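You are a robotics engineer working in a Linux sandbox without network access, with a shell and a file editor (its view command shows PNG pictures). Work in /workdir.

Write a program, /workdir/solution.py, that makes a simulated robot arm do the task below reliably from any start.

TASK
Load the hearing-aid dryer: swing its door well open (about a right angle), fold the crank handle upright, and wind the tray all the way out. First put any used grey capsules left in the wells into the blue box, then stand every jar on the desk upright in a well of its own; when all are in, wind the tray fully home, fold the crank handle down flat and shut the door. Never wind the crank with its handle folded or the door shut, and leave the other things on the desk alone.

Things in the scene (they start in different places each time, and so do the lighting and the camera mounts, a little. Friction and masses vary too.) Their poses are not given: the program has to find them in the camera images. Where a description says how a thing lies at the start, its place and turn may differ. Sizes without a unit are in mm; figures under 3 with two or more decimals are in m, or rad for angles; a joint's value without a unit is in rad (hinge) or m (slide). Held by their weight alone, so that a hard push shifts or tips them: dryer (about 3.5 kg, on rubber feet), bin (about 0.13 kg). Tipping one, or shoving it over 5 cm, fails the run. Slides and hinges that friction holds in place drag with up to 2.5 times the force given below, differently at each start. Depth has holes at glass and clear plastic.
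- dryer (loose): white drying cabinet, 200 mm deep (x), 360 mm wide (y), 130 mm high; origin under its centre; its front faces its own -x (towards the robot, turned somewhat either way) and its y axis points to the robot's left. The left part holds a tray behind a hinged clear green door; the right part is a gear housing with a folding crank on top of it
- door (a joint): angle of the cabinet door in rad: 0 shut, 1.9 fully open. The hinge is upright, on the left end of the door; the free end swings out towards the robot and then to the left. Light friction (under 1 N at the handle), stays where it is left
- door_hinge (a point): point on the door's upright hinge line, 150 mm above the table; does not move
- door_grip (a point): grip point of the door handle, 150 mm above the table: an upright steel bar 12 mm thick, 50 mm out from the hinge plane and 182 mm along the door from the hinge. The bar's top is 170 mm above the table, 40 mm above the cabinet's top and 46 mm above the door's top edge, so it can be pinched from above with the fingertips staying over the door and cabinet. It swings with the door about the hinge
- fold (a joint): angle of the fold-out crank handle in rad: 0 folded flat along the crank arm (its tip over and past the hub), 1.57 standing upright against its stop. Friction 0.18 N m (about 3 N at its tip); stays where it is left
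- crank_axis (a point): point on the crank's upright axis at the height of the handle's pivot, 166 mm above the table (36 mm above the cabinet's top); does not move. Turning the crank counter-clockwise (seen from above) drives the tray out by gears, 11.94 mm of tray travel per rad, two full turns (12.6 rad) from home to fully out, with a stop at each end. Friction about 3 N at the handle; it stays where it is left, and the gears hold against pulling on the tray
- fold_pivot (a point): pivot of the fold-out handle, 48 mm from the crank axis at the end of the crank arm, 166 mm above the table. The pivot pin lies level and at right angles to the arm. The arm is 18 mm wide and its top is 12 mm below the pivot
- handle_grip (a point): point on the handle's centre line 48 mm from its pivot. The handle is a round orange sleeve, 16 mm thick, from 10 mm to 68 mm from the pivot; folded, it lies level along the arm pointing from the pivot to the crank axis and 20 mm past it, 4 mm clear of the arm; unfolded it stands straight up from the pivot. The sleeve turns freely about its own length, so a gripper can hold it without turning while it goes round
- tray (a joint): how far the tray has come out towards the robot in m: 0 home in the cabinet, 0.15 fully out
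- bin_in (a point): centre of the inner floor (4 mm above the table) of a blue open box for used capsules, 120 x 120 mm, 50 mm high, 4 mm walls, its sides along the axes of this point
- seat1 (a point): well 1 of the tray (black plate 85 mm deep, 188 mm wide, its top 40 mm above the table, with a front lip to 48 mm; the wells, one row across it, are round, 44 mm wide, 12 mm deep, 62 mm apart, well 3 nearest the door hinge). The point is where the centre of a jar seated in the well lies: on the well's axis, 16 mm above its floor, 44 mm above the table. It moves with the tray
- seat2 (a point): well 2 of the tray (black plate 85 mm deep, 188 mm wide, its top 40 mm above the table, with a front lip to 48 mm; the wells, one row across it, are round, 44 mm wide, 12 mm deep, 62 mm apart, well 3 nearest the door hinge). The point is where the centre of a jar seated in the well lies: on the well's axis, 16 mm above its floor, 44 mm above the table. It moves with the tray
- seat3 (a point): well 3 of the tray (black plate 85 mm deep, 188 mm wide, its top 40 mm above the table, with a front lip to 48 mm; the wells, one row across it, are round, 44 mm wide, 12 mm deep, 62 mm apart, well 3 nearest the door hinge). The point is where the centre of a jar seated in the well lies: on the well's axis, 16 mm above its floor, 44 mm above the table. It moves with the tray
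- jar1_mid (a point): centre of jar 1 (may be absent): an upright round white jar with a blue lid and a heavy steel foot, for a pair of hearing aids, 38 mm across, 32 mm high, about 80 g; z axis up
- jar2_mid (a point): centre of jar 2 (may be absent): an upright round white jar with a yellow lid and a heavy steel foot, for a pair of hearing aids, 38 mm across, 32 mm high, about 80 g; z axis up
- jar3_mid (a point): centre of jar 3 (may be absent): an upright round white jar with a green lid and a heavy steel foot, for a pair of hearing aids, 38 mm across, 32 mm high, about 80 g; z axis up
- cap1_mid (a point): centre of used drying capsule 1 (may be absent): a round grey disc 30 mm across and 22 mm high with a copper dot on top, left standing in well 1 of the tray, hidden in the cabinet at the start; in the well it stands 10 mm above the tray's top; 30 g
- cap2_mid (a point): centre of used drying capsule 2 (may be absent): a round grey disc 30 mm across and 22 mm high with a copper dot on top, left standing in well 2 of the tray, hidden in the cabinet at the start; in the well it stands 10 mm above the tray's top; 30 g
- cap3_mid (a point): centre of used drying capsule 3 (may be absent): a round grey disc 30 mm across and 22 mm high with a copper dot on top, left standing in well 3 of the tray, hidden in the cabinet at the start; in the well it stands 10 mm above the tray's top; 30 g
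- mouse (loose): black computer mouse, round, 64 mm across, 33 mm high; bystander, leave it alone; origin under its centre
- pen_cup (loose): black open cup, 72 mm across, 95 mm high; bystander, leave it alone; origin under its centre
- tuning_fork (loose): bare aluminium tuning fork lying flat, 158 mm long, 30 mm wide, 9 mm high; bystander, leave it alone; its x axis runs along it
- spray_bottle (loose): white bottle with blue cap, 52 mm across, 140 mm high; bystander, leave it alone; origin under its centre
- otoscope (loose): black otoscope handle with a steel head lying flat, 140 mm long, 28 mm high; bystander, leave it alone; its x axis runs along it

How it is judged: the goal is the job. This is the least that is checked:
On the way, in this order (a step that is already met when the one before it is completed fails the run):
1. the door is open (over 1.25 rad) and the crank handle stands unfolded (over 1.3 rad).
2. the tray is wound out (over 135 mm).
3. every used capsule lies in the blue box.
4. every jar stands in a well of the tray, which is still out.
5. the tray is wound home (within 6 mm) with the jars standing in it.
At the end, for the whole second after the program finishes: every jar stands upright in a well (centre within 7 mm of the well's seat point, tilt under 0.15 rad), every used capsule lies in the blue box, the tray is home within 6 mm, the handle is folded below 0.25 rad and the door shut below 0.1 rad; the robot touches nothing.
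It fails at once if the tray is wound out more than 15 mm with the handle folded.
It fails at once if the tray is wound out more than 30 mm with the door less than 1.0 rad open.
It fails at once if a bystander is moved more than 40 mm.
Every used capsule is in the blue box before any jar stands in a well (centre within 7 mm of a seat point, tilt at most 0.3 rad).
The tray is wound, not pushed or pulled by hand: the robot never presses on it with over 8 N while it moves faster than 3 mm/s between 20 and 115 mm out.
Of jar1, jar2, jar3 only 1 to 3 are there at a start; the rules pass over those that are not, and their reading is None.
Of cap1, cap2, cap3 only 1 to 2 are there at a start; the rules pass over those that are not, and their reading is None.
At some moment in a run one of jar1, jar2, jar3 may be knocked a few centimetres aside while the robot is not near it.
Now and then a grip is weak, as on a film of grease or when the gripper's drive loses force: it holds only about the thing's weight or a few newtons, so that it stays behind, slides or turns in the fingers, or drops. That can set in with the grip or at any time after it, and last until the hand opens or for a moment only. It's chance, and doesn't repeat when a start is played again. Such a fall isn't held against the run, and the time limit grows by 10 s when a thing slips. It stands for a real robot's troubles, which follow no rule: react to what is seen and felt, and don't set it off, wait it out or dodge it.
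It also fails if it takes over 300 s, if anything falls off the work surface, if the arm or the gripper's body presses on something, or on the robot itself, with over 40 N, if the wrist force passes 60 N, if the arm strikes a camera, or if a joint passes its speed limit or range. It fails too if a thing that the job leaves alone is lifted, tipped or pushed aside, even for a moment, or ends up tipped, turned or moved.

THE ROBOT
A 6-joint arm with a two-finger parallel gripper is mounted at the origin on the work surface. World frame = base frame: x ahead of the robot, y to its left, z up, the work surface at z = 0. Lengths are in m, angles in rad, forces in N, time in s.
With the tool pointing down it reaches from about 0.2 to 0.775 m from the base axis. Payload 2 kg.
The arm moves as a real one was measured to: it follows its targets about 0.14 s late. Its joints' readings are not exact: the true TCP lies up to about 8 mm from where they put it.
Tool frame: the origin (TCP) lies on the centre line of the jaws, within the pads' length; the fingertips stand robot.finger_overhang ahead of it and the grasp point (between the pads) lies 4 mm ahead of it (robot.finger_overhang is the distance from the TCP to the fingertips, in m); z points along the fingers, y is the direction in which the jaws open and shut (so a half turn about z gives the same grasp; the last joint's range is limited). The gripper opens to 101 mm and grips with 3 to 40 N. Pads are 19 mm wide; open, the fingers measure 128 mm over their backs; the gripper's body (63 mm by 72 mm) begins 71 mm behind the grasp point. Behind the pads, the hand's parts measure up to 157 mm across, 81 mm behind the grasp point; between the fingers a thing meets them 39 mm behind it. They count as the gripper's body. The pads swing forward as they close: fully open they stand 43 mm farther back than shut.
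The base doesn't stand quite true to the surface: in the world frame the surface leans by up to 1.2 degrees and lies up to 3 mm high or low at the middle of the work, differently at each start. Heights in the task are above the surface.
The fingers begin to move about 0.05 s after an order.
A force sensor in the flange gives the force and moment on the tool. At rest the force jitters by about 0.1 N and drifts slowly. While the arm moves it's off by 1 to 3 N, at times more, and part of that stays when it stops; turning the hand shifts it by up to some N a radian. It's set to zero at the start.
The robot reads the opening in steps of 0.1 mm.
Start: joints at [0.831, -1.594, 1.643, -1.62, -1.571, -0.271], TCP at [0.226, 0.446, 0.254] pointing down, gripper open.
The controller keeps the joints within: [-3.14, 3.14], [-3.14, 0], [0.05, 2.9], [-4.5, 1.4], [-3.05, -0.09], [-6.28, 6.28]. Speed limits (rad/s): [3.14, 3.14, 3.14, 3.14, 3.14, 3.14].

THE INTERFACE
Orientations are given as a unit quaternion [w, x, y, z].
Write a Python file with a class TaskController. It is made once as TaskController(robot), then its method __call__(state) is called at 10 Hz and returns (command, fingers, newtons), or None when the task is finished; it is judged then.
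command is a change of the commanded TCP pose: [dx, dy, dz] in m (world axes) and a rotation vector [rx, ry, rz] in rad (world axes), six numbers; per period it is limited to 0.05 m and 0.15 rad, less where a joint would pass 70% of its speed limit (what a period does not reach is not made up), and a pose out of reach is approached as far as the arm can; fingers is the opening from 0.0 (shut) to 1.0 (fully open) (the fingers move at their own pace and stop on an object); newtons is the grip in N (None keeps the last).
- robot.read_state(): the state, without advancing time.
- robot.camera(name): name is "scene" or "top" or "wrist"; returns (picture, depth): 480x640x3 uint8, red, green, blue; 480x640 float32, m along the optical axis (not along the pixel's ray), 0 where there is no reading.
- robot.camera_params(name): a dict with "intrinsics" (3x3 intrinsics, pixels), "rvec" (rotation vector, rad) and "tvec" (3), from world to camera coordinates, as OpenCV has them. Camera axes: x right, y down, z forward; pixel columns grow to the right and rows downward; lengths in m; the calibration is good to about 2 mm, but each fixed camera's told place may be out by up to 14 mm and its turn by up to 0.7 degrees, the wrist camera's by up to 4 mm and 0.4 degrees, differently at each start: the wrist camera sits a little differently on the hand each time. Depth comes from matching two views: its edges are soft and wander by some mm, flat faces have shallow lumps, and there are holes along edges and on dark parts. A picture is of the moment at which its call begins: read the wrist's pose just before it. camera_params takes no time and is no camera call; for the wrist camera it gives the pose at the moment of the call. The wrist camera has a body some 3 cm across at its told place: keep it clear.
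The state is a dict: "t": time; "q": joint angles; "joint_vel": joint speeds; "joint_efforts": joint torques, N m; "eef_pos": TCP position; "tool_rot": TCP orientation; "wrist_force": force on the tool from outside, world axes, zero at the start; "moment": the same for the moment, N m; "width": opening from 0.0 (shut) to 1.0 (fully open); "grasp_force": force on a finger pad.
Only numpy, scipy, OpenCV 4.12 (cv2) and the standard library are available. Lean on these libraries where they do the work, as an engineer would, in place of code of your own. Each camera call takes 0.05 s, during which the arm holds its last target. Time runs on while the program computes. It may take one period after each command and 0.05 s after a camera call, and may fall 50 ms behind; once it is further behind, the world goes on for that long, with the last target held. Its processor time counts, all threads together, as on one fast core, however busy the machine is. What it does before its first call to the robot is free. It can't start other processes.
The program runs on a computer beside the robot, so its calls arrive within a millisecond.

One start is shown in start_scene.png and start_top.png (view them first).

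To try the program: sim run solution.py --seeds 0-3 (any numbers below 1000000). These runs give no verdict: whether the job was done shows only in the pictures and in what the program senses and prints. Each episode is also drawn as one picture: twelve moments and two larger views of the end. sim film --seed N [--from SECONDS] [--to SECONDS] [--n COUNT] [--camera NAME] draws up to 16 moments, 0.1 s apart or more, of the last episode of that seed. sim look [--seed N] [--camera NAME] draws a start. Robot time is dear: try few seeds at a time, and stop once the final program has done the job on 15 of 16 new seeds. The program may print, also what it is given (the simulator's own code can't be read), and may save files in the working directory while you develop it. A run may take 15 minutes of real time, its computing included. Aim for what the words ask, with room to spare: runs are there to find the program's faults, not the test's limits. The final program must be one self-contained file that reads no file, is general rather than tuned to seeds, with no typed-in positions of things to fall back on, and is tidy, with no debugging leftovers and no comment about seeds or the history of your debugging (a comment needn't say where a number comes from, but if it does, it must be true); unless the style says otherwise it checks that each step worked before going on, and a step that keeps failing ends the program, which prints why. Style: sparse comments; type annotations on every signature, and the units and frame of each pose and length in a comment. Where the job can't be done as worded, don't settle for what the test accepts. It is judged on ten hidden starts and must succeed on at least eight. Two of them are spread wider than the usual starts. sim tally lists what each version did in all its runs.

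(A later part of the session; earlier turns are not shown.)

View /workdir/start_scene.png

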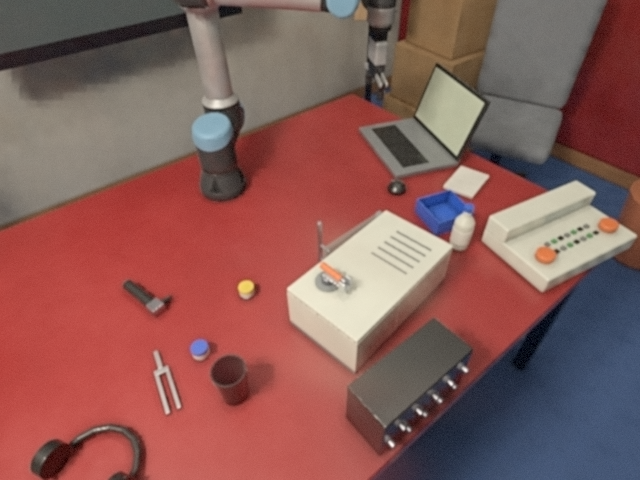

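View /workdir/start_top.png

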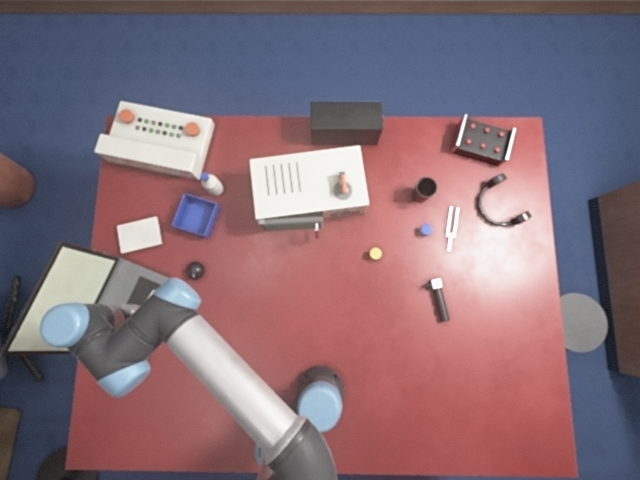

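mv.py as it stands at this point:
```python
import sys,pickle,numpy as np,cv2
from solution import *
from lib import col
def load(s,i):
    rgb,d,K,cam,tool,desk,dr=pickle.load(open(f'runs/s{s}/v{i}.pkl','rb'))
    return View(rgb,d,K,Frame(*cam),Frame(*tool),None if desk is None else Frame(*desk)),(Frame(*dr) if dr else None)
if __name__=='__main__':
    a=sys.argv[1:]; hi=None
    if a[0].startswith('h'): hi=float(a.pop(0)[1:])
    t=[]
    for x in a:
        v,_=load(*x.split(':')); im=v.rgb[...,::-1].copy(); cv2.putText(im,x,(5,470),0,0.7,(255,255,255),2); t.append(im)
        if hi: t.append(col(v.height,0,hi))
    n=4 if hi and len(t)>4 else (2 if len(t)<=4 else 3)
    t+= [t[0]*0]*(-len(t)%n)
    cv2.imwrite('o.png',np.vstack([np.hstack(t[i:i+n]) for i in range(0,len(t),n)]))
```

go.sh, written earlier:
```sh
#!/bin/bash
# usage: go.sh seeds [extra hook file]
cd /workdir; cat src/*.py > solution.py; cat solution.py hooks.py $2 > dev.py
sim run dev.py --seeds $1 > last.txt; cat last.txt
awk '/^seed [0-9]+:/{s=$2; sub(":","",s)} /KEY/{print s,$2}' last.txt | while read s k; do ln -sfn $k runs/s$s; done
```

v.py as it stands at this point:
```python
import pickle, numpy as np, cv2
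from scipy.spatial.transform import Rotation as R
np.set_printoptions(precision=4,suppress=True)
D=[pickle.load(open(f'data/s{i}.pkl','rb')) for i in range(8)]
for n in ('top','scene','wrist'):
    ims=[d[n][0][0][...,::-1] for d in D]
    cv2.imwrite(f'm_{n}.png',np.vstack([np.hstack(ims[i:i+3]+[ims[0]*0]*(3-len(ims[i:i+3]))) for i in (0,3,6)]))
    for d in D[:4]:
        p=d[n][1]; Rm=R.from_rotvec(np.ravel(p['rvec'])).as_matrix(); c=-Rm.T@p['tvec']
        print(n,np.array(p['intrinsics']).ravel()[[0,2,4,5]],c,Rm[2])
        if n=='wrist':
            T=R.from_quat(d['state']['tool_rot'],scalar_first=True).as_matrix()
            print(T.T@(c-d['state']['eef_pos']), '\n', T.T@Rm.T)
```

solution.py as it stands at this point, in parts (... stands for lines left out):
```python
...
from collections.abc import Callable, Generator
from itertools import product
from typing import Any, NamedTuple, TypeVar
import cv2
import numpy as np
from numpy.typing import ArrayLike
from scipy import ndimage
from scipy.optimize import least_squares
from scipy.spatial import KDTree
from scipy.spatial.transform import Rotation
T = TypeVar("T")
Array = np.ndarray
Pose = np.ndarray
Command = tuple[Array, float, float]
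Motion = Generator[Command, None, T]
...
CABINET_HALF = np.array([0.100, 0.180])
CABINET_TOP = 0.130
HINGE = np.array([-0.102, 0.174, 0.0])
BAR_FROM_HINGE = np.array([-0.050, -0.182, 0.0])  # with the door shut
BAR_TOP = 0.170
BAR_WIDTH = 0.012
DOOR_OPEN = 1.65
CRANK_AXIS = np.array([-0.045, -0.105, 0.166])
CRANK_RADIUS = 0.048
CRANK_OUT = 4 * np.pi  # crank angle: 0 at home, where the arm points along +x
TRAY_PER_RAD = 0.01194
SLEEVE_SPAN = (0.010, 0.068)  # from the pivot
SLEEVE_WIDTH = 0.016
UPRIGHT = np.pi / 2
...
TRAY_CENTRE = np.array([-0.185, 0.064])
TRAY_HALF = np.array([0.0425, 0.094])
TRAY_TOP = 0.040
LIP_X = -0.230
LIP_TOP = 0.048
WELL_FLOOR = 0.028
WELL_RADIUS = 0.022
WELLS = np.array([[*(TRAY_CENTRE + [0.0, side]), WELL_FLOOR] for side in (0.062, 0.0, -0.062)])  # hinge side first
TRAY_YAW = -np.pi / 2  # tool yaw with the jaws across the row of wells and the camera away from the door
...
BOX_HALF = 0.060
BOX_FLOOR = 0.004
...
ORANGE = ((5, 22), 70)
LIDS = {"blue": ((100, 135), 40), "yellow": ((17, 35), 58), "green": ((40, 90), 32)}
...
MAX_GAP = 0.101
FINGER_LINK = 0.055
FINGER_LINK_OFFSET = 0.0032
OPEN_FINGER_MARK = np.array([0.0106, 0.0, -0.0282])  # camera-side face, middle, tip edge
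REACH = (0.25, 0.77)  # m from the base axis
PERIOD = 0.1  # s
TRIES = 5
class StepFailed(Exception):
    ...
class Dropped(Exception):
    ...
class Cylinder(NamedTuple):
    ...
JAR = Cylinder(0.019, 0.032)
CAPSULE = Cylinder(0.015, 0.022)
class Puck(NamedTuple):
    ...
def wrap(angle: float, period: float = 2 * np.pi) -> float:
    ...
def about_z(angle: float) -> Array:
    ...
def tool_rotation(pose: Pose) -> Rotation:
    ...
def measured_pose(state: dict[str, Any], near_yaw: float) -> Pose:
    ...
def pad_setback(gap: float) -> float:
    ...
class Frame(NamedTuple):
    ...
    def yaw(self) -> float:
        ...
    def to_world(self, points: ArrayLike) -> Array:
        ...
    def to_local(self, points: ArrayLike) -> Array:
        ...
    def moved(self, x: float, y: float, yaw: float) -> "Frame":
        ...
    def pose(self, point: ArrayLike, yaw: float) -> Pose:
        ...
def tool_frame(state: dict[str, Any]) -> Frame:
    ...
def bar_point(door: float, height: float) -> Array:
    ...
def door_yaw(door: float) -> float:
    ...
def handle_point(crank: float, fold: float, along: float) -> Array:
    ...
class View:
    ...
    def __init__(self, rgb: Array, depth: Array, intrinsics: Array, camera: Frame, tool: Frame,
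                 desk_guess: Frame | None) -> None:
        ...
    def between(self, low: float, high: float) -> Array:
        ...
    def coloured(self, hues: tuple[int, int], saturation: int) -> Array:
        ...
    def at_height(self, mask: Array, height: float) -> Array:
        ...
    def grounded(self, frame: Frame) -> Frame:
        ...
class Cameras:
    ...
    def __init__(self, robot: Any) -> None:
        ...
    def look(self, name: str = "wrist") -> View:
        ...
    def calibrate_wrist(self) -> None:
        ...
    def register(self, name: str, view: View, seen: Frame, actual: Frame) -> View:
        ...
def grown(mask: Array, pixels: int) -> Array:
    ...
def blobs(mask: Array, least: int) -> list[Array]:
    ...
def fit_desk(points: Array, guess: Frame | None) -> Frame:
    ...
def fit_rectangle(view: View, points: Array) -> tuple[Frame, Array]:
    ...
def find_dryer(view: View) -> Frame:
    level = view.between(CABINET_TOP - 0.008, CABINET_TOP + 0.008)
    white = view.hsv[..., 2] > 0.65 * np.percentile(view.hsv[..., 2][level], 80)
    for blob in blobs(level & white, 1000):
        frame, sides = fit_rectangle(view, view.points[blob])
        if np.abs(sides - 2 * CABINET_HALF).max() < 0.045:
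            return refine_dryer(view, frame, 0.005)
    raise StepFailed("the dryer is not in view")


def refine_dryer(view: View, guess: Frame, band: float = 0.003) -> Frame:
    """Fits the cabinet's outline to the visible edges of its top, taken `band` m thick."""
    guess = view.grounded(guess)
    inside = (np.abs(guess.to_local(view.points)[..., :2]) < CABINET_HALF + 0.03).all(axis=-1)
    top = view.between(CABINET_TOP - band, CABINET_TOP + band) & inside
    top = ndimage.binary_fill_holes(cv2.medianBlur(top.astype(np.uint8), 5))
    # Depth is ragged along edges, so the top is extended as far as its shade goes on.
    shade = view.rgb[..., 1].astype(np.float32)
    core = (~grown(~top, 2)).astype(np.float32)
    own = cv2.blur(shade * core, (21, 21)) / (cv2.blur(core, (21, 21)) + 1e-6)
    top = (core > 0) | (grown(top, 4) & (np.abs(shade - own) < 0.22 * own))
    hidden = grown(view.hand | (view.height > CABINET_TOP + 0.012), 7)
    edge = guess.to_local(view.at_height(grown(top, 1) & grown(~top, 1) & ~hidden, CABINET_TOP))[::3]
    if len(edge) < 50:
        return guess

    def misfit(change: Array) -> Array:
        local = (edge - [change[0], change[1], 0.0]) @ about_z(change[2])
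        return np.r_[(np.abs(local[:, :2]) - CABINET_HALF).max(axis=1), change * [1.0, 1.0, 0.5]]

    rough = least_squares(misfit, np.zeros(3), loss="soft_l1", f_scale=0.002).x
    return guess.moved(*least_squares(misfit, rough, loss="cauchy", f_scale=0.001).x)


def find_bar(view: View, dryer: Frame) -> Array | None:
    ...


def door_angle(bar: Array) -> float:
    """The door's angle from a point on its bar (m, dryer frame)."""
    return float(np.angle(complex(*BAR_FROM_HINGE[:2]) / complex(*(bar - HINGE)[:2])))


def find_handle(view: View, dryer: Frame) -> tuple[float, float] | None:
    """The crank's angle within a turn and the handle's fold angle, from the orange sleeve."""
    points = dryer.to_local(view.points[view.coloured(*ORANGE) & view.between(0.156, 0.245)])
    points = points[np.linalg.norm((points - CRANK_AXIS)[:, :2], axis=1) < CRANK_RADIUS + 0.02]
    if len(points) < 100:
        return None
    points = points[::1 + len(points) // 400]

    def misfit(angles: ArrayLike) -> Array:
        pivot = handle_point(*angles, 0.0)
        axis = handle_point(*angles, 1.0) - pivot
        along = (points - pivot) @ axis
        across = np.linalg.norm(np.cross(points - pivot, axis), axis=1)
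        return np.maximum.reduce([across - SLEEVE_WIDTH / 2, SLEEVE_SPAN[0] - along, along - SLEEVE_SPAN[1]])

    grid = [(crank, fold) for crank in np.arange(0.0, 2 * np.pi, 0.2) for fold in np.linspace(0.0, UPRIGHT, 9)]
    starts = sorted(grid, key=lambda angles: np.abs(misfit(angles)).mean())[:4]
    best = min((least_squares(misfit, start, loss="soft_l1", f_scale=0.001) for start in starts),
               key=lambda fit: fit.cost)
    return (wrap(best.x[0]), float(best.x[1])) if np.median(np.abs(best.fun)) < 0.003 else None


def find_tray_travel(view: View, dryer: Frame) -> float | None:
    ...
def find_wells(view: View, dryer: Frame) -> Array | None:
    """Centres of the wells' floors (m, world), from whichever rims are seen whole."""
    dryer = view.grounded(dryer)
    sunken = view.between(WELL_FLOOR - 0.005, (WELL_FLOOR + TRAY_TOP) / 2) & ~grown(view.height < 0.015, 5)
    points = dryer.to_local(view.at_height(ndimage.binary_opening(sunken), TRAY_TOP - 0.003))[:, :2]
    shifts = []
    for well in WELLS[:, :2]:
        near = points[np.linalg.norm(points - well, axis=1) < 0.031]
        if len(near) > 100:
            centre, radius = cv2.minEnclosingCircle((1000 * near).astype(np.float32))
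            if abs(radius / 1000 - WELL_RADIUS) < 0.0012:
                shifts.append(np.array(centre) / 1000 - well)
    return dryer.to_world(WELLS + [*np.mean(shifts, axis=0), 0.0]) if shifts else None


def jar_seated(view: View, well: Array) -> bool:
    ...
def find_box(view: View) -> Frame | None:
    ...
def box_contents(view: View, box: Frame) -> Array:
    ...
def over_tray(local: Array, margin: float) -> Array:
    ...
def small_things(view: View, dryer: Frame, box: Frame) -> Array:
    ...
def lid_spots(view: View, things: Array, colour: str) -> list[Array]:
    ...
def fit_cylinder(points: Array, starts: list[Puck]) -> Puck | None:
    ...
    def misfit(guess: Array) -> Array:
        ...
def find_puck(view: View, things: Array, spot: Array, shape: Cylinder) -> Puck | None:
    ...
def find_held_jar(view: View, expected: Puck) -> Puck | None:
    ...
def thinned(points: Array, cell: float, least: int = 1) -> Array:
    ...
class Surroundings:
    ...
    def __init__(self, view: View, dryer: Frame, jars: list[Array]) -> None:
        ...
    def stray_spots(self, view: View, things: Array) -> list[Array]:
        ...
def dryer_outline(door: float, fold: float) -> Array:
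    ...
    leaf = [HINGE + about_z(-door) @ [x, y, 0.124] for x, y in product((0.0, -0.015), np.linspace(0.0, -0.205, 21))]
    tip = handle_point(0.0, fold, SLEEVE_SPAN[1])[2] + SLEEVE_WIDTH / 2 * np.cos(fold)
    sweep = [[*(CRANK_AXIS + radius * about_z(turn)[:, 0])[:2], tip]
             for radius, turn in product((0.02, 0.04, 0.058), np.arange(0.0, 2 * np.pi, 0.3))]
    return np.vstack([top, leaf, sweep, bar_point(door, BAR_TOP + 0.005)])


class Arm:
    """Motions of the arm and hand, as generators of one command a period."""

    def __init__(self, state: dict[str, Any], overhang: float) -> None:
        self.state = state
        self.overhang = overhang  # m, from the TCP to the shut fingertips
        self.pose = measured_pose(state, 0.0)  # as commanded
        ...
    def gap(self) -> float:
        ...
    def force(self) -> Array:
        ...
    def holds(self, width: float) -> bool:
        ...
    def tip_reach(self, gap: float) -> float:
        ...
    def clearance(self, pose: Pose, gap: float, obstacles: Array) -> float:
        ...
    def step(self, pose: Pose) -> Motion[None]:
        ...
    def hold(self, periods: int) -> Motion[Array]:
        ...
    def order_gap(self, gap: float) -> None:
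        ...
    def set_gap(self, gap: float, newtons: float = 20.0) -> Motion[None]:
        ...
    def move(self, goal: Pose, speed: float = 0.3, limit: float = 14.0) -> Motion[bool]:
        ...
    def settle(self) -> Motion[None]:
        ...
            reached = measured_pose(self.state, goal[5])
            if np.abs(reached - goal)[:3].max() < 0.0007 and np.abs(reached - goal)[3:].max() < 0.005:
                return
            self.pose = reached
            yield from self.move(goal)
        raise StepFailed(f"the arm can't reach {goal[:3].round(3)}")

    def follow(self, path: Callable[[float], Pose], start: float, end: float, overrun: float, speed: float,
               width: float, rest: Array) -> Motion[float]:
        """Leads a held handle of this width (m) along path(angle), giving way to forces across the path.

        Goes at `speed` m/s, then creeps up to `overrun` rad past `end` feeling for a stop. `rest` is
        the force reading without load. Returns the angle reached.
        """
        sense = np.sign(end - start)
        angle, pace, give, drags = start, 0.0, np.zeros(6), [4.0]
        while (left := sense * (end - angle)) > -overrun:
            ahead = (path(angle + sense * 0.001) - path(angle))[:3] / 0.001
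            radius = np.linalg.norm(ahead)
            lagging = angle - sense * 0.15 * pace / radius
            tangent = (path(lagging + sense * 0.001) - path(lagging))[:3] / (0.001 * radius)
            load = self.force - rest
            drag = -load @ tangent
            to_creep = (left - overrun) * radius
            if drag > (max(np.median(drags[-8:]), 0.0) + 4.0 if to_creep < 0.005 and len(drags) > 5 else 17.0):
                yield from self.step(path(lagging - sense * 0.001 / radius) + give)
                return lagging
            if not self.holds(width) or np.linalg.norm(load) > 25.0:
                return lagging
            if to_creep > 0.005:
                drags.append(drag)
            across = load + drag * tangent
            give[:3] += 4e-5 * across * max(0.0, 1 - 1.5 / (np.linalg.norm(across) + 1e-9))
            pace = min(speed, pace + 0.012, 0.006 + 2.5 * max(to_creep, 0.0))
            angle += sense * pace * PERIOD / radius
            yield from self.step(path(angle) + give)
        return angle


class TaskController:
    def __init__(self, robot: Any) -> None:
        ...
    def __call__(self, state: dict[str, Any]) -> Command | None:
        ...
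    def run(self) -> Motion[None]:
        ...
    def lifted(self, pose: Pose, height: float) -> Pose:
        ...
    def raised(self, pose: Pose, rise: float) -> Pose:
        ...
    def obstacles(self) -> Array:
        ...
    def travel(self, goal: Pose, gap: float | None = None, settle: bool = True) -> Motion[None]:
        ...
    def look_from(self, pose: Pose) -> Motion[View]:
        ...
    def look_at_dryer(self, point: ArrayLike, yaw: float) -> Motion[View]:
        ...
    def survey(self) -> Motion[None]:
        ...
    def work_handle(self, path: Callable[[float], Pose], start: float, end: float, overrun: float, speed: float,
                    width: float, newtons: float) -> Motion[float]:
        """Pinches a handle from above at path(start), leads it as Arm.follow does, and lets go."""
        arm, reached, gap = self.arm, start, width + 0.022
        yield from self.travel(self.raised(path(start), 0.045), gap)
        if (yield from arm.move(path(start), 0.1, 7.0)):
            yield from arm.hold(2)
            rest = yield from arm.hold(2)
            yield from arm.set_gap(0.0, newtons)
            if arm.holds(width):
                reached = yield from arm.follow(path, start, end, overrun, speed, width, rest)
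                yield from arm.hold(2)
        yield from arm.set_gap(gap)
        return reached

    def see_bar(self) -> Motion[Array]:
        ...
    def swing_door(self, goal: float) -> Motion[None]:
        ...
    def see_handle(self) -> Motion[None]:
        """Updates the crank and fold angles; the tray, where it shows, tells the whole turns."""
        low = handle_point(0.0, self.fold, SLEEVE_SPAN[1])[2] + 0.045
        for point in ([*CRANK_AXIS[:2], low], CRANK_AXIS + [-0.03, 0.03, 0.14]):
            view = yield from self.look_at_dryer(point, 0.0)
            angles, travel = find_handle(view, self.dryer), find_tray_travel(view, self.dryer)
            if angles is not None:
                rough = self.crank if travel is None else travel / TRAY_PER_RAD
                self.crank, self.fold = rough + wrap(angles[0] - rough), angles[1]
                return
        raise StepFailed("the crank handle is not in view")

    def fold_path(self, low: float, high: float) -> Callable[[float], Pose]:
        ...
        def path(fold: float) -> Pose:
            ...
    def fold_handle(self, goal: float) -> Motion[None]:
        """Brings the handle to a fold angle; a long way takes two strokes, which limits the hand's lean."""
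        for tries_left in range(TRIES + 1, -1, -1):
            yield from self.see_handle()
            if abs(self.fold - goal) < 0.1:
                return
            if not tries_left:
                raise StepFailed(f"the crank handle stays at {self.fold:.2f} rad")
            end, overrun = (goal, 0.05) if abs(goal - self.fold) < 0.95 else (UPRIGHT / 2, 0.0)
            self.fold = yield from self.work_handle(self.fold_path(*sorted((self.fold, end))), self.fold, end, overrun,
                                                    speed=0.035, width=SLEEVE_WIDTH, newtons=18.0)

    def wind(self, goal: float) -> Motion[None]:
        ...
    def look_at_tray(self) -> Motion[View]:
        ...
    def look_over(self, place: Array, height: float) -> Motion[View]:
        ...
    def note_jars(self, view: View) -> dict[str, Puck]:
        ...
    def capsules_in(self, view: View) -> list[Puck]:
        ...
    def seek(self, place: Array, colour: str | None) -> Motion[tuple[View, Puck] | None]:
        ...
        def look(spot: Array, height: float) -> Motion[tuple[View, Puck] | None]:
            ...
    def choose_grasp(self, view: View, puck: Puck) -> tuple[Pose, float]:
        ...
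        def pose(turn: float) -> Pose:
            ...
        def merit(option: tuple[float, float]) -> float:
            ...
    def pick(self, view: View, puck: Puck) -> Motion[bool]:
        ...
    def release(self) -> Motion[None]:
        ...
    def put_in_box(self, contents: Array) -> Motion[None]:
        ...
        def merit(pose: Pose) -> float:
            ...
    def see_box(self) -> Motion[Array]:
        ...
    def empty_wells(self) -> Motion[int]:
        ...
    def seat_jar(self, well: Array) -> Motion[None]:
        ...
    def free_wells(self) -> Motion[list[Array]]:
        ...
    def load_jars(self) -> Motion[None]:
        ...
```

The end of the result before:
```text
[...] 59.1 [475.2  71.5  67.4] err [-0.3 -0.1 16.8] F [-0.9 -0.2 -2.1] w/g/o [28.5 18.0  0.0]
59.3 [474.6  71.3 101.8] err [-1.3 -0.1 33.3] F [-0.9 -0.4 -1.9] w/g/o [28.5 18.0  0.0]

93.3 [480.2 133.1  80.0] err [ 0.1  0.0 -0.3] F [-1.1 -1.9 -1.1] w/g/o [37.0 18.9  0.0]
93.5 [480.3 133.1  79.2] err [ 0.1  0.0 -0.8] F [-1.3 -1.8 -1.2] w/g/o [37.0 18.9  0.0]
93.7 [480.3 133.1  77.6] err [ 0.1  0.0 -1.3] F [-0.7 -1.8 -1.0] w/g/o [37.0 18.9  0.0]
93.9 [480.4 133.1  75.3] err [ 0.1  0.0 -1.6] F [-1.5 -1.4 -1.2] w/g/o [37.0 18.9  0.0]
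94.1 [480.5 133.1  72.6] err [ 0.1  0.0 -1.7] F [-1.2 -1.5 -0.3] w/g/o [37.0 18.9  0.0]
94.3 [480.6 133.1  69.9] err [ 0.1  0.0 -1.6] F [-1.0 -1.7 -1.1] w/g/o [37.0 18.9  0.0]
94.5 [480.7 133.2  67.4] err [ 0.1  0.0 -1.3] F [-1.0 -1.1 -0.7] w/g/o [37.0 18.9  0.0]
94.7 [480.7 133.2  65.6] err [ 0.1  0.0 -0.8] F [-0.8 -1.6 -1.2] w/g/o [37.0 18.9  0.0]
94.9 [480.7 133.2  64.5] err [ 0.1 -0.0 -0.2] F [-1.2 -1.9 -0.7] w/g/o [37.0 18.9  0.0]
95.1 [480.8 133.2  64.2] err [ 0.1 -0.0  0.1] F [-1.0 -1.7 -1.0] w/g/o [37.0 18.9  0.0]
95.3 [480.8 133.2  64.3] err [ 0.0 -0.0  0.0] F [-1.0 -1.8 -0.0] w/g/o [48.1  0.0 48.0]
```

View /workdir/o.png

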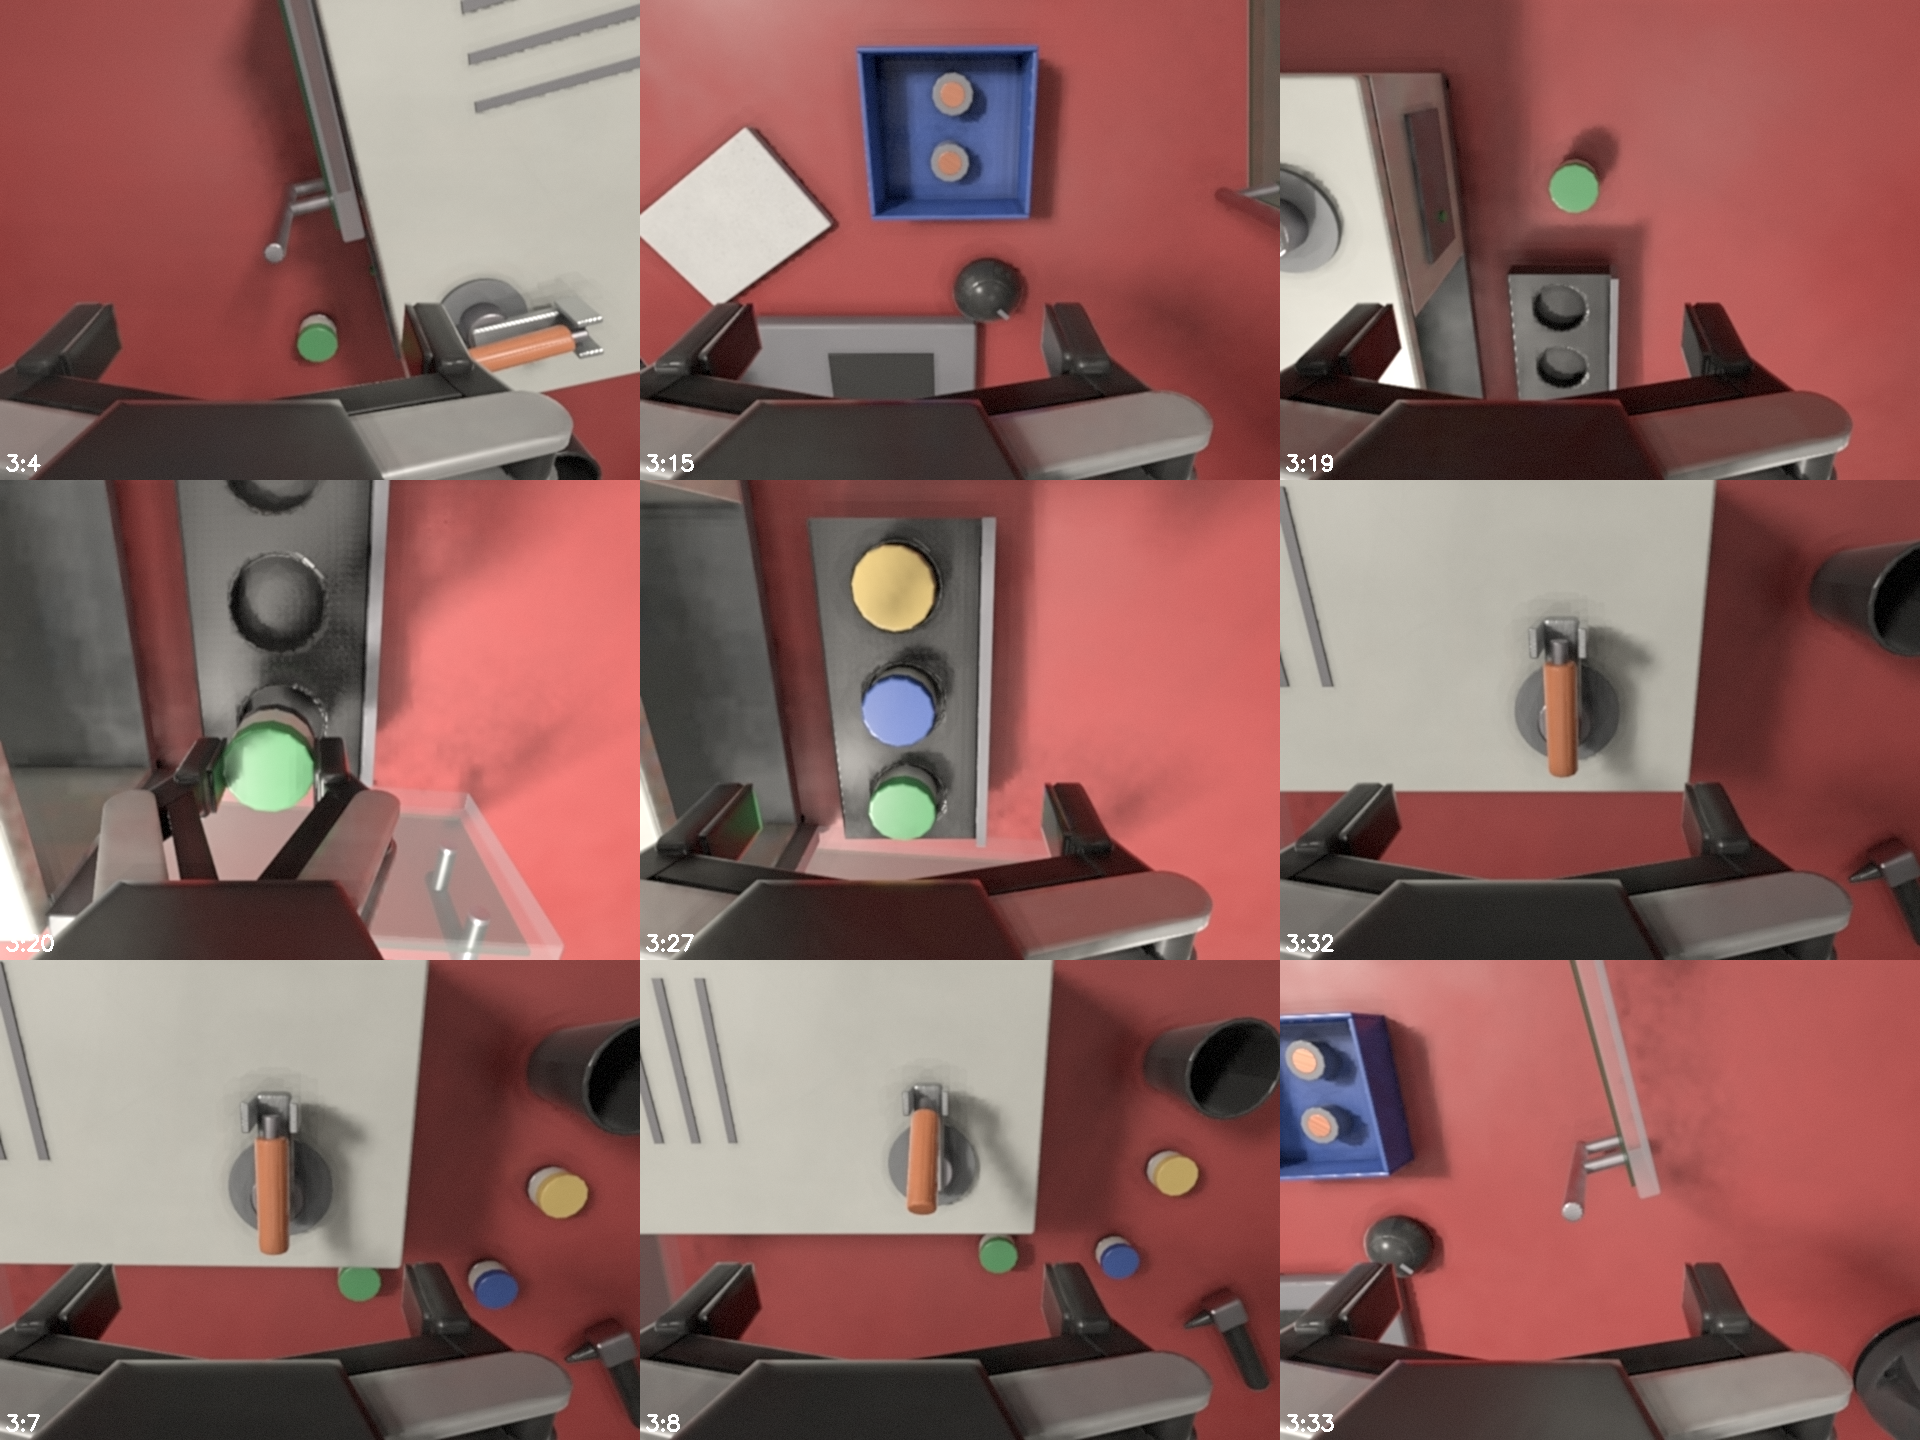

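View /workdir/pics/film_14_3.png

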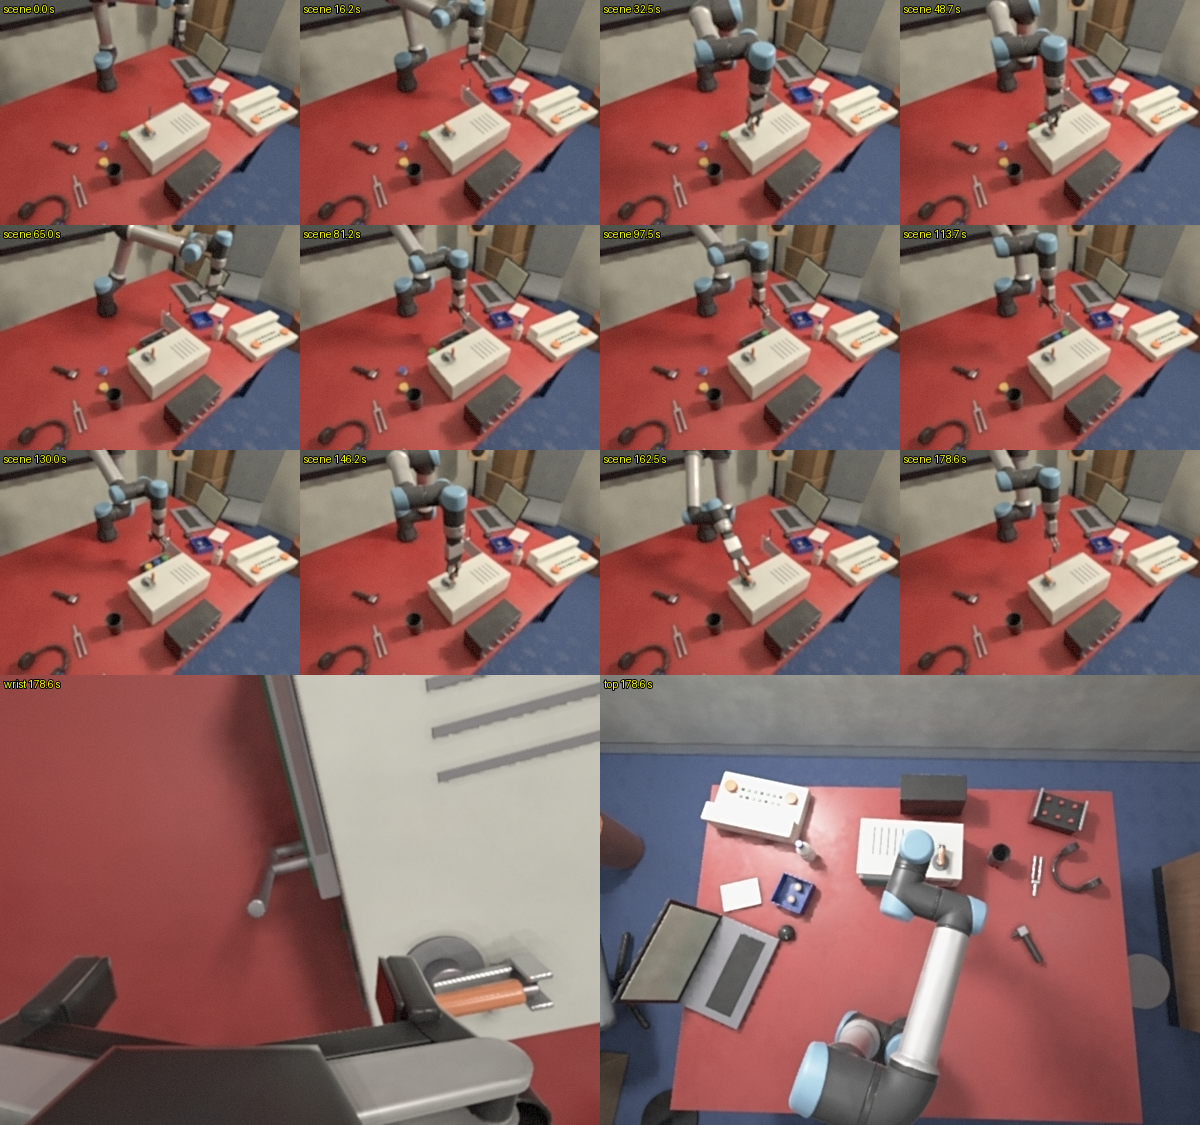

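```bash
cd /workdir; cat > ed.py <<'E'
def edit(f,*pairs):
    s=open('/workdir/src/'+f).read()
    for a,b in pairs:
        assert s.count(a)==1,(f,s.count(a),a)
        s=s.replace(a,b)
    open('/workdir/src/'+f,'w').write(s)
E
python3 - <<'E'
from ed import edit
edit('b_view.py',
('''            return refine_dryer(view, frame, 0.005)''','''            return refine_dryer(view, frame)'''),
('''def refine_dryer(view: View, guess: Frame, band: float = 0.003) -> Frame:
    """Fits the cabinet's outline to the visible edges of its top, taken `band` m thick."""''','''def refine_dryer(view: View, guess: Frame) -> Frame:
    """Fits the cabinet's outline to the visible edges of its top; keeps the guess if they don't agree."""'''),
('''    top = view.between(CABINET_TOP - band, CABINET_TOP + band) & inside
    top = ndimage.binary_fill_holes(cv2.medianBlur(top.astype(np.uint8), 5))
''','''    tops = blobs(cv2.medianBlur(((view.height > CABINET_TOP - 0.005) & inside).astype(np.uint8), 5), 1000)
    if not tops:
        return guess
    top = ndimage.binary_fill_holes(tops[0])
'''),
('''    return guess.moved(*least_squares(misfit, rough, loss="cauchy", f_scale=0.001).x)
''','''    fit = least_squares(misfit, rough, loss="cauchy", f_scale=0.001)
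    return guess.moved(*fit.x) if np.mean(np.abs(fit.fun) < 0.005) > 0.65 else guess
'''))
edit('c_things.py',
('from whichever rims are seen whole','from the rims of the empty ones'),
('''        near = points[np.linalg.norm(points - well, axis=1) < 0.031]
        if len(near) > 100:
            centre, radius = cv2.minEnclosingCircle((1000 * near).astype(np.float32))
            if abs(radius / 1000 - WELL_RADIUS) < 0.0012:''','''        apart = np.linalg.norm(points - well, axis=1)
        if np.sum(apart < 0.01) > 100:
            centre, radius = cv2.minEnclosingCircle((1000 * points[apart < 0.031]).astype(np.float32))
            if abs(radius / 1000 - WELL_RADIUS) < 0.0015:'''))
edit('d_arm.py',
('''    def follow(''','''    def pinch(self, width: float, newtons: float, rest: Array) -> Motion[bool]:
        """Closes on a fixed handle of this width (m), letting it centre the hand."""
        for gap in width + np.linspace(0.007, -0.002, 7):
            self.order_gap(gap)
            yield from self.step(self.pose + giving_way(2 * (self.force - rest)))
        yield from self.set_gap(0.0, newtons)
        return self.holds(width)

    def follow('''),
("start, 0.0, np.zeros(6), [4.0]","start, 0.0, self.pose - path(start), [4.0]"),
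('''            across = load + drag * tangent
            give[:3] += 4e-5 * across * max(0.0, 1 - 1.5 / (np.linalg.norm(across) + 1e-9))
''','''            give += giving_way(load + drag * tangent)
'''),
('''class Arm:''','''def giving_way(force: Array) -> Pose:
    """One period's change of pose that yields to a force (N, world) beyond the sensor's noise."""
    size = np.linalg.norm(force) + 1e-9
    return np.r_[5e-5 * max(size - 1.5, 0.0) * force / size, 0.0, 0.0, 0.0]


class Arm:'''))
edit('e_task.py',
('''            yield from arm.set_gap(0.0, newtons)
            if arm.holds(width):''','''            if (yield from arm.pinch(width, newtons, rest)):'''),
("speed=0.035","speed=0.022"))
E
cat src/*.py > solution.py; cat > v7.py <<'E'
from mv import *
_,d0=load(3,10)
for i in (1,2,4,5,7,8,9,28,32,34):
    v,d=load(3,i); d=find_dryer(v) if i==1 else refine_dryer(v,d0.moved(0.004,0.004,0.01)); print(i,d.origin,d.yaw)
for i in range(8):
    D=pickle.load(open(f'data/s{i}.pkl','rb'))
    (rgb,dep),p=D['top']; ax=Rotation.from_rotvec(np.ravel(p['rvec'])).as_matrix().T
    v=View(rgb,dep,np.array(p['intrinsics']),Frame(-ax@p['tvec'],ax),tool_frame(D['state']),None); d=find_dryer(v); b=find_box(v); th=small_things(v,d,b)
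    print(i,d.origin,round(d.yaw,3),b.origin,{c:len(lid_spots(v,th,c)) for c in LIDS})
E
python3 v7.py
cat > summ.py <<'E'
import sys,re,numpy as np
for s in sys.argv[1:]:
    L=open(f'runs/s{s}/log.txt').read().splitlines(); T=np.load(f'runs/s{s}/trace.npy')
    print('== seed',s,'T',round(T[-1,0]), 'q min',T[:,16:].min(0).round(2),'max',T[:,16:].max(0).round(2))
    d=[re.search(r'F\(.*\)',l).group(0) for l,n in zip(L,L[1:]) if 'refine_dryer' in l and 'find_handle' in n]
    if d: print('  dryer',d[0],'->',d[-1])
    print('  handle',' '.join(re.search(r'v\d+ (.*) \[',l).group(1) for l in L if 'find_handle' in l))
    o=[]
    for l in L:
        t=float(l.split()[0])
        if ' follow (' in l: t0=t
        if 'follow ->' in l:
            F=T[(T[:,0]>t0-1)&(T[:,0]<t+.3),10:13]; o.append(f"{l.split()[-1][:5]}({np.linalg.norm(F[:,:2],axis=1).max():.0f}/{np.abs(F[:,2]).max():.0f}N)")
    print('  follows',' '.join(o))
    print('  held',' '.join(re.search(r'0320\), (.*)\) \[',l).group(1) if 'None' not in l else 'None' for l in L if 'find_held' in l))
    for l in L:
        if '!!' in l or 'pick -> False' in l or 'seek -> None' in l or re.search(r'find_(bar|box|puck|handle) v\d+ None',l): print('  ',l[:200])
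E
time ./go.sh 0-2; python3 summ.py 0 1 2
```

```text
1 [ 0.6562 -0.0119  0.0034] -0.04262483365284768
2 [ 0.6643 -0.0013  0.0078] -0.05148747843465586
4 [ 0.662  -0.0024  0.0082] -0.050599927564437756
5 [ 0.6622 -0.0036  0.0085] -0.051142623924498934
7 [ 0.665  -0.0017  0.0075] -0.0523102330248308
8 [ 0.6654 -0.0013  0.0077] -0.04896436147435165
9 [ 0.6653 -0.0012  0.0076] -0.04985652627867394
28 [ 0.6652 -0.0013  0.0076] -0.049677223189216524
32 [ 0.6652 -0.0013  0.0076] -0.05055340038532279
34 [ 0.6623 -0.0023  0.0082] -0.05007502651319819
0 [0.6528 0.0274 0.0085] 0.06 [0.5558 0.3618 0.0132] {'blue': 1, 'yellow': 0, 'green': 0}
1 [ 0.6158 -0.0162 -0.0102] -0.161 [ 0.4713  0.3786 -0.0037] {'blue': 1, 'yellow': 0, 'green': 0}
2 [0.6935 0.0067 0.0111] -0.015 [0.565  0.4128 0.0169] {'blue': 0, 'yellow': 1, 'green': 1}
3 [ 0.6562 -0.0118  0.0034] -0.043 [0.5058 0.4177 0.    ] {'blue': 1, 'yellow': 1, 'green': 1}
4 [ 0.612  0.055 -0.011] -0.072 [ 0.5479  0.3909 -0.0107] {'blue': 1, 'yellow': 0, 'green': 1}
5 [ 0.6551  0.0131 -0.0109] 0.015 [ 0.5779  0.3542 -0.0047] {'blue': 0, 'yellow': 1, 'green': 1}
6 [ 0.6492 -0.0259  0.0035] -0.212 [0.5485 0.3948 0.0026] {'blue': 0, 'yellow': 0, 'green': 1}
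7 [ 0.6138 -0.0274  0.0028] -0.143 [0.4597 0.4034 0.0066] {'blue': 1, 'yellow': 1, 'green': 1}
seed 0: ran (140.59 s, 0.74 s of it while the program computed)
  peaks (forces smoothed over 0.04 s; joint_speed as a share of its limit): {'wrist_N': 9.79, 'joint_speed': 0.61}
  printed:
    KEY 161893
    Done: 1 capsule(s) in the box, 1 jar(s) in the shut dryer
seed 1: ran (140.62 s, 0.77 s of it while the program computed)
  peaks (forces smoothed over 0.04 s; joint_speed as a share of its limit): {'wrist_N': 17.82, 'joint_speed': 0.61}
  printed:
    KEY 460676
    Done: 1 capsule(s) in the box, 1 jar(s) in the shut dryer
seed 2: ran (172.45 s, 1.25 s of it while the program computed)
  peaks (forces smoothed over 0.04 s; joint_speed as a share of its limit): {'wrist_N': 14.94, 'joint_speed': 0.63}
  printed:
    KEY 591331
    A capsule slipped from the fingers
    The green jar slipped from the fingers
    Done: 2 capsule(s) in the box, 2 jar(s) in the shut dryer
seed 0 drawn, picture: /workdir/pics/film_17_0.png
seed 1 drawn, picture: /workdir/pics/film_17_1.png
seed 2 drawn, picture: /workdir/pics/film_17_2.png
3 run
== seed 0 T 139 q min [-0.88 -1.88  0.92 -3.03 -1.59 -1.65] max [ 0.83 -1.01  2.34 -1.31 -1.13  1.7 ]
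  dryer F([0.6571 0.0299 0.0093],0.0606) -> F([0.6571 0.0302 0.0093],0.0612)
  handle (-0.0464, 0.0517) (-0.0656, 0.8158) (-0.0169, 1.5486) (-0.0252, 1.5432) (-0.0301, 1.5429) (-0.0176, 1.5502) (-0.0253, 1.5401) (-0.0649, 0.8095) (-0.0507, -0.0031)
  follows 1.652(7/3N) 0.789(10/4N) 1.571(7/6N) 12.63(12/5N) -0.04(12/3N) 0.783(8/7N) -0.03(9/12N) -0.01(11/6N)
  held [-0.002  -0.      0.0147], [ 0.008   0.     -0.9998]
== seed 1 T 139 q min [-0.96 -1.83  0.91 -3.01 -1.62 -1.48] max [ 0.83 -1.    2.39 -1.22 -1.3   1.72]
  dryer F([ 0.6363 -0.0358  0.0032],-0.1696) -> F([ 0.6362 -0.0356  0.0032],-0.1697)
  handle (-0.0390, 0.1485) (-0.0373, 0.7932) (-0.0107, 1.5589) (-0.0169, 1.5507) (-0.0138, 1.5464) (-0.0119, 1.5487) (-0.0157, 1.5542) (-0.0557, 0.8181) (-0.0321, -0.0042)
  follows 1.653(5/3N) 0.789(10/9N) 1.594(15/8N) 12.64(10/5N) -0.04(9/3N) 0.777(6/7N) -0.05(8/11N) -0.01(15/9N)
  held [ 0.0003 -0.      0.0148], [-0.0065 -0.     -1.    ]
== seed 2 T 171 q min [-0.83 -1.76  0.91 -3.11 -1.58 -1.57] max [ 0.83 -1.01  2.28 -1.34 -1.19  2.02]
  dryer F([0.6928 0.003  0.0049],-0.0227) -> F([0.6927 0.0031 0.0049],-0.0218)
  handle (-0.0508, 0.0429) (-0.0443, 0.8180) (-0.0113, 1.5506) (-0.0242, 1.5464) (-0.0227, 1.5474) (-0.0205, 1.5497) (-0.0234, 1.5472) (-0.0419, 0.7909) (-0.0445, 0.0082)
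  follows 1.652(3/5N) 0.794(7/5N) 1.561(8/6N) 12.64(9/4N) -0.04(8/3N) 0.776(5/7N) -0.00(7/9N) -0.01(13/7N)
  held [0.0001 0.     0.0148], [ 0.0058  0.     -1.    ] [-0.0003  0.      0.0149], [ 0.0034  0.     -1.    ]

real	2m27.113s
user	0m0.029s
sys	0m0.023s
```

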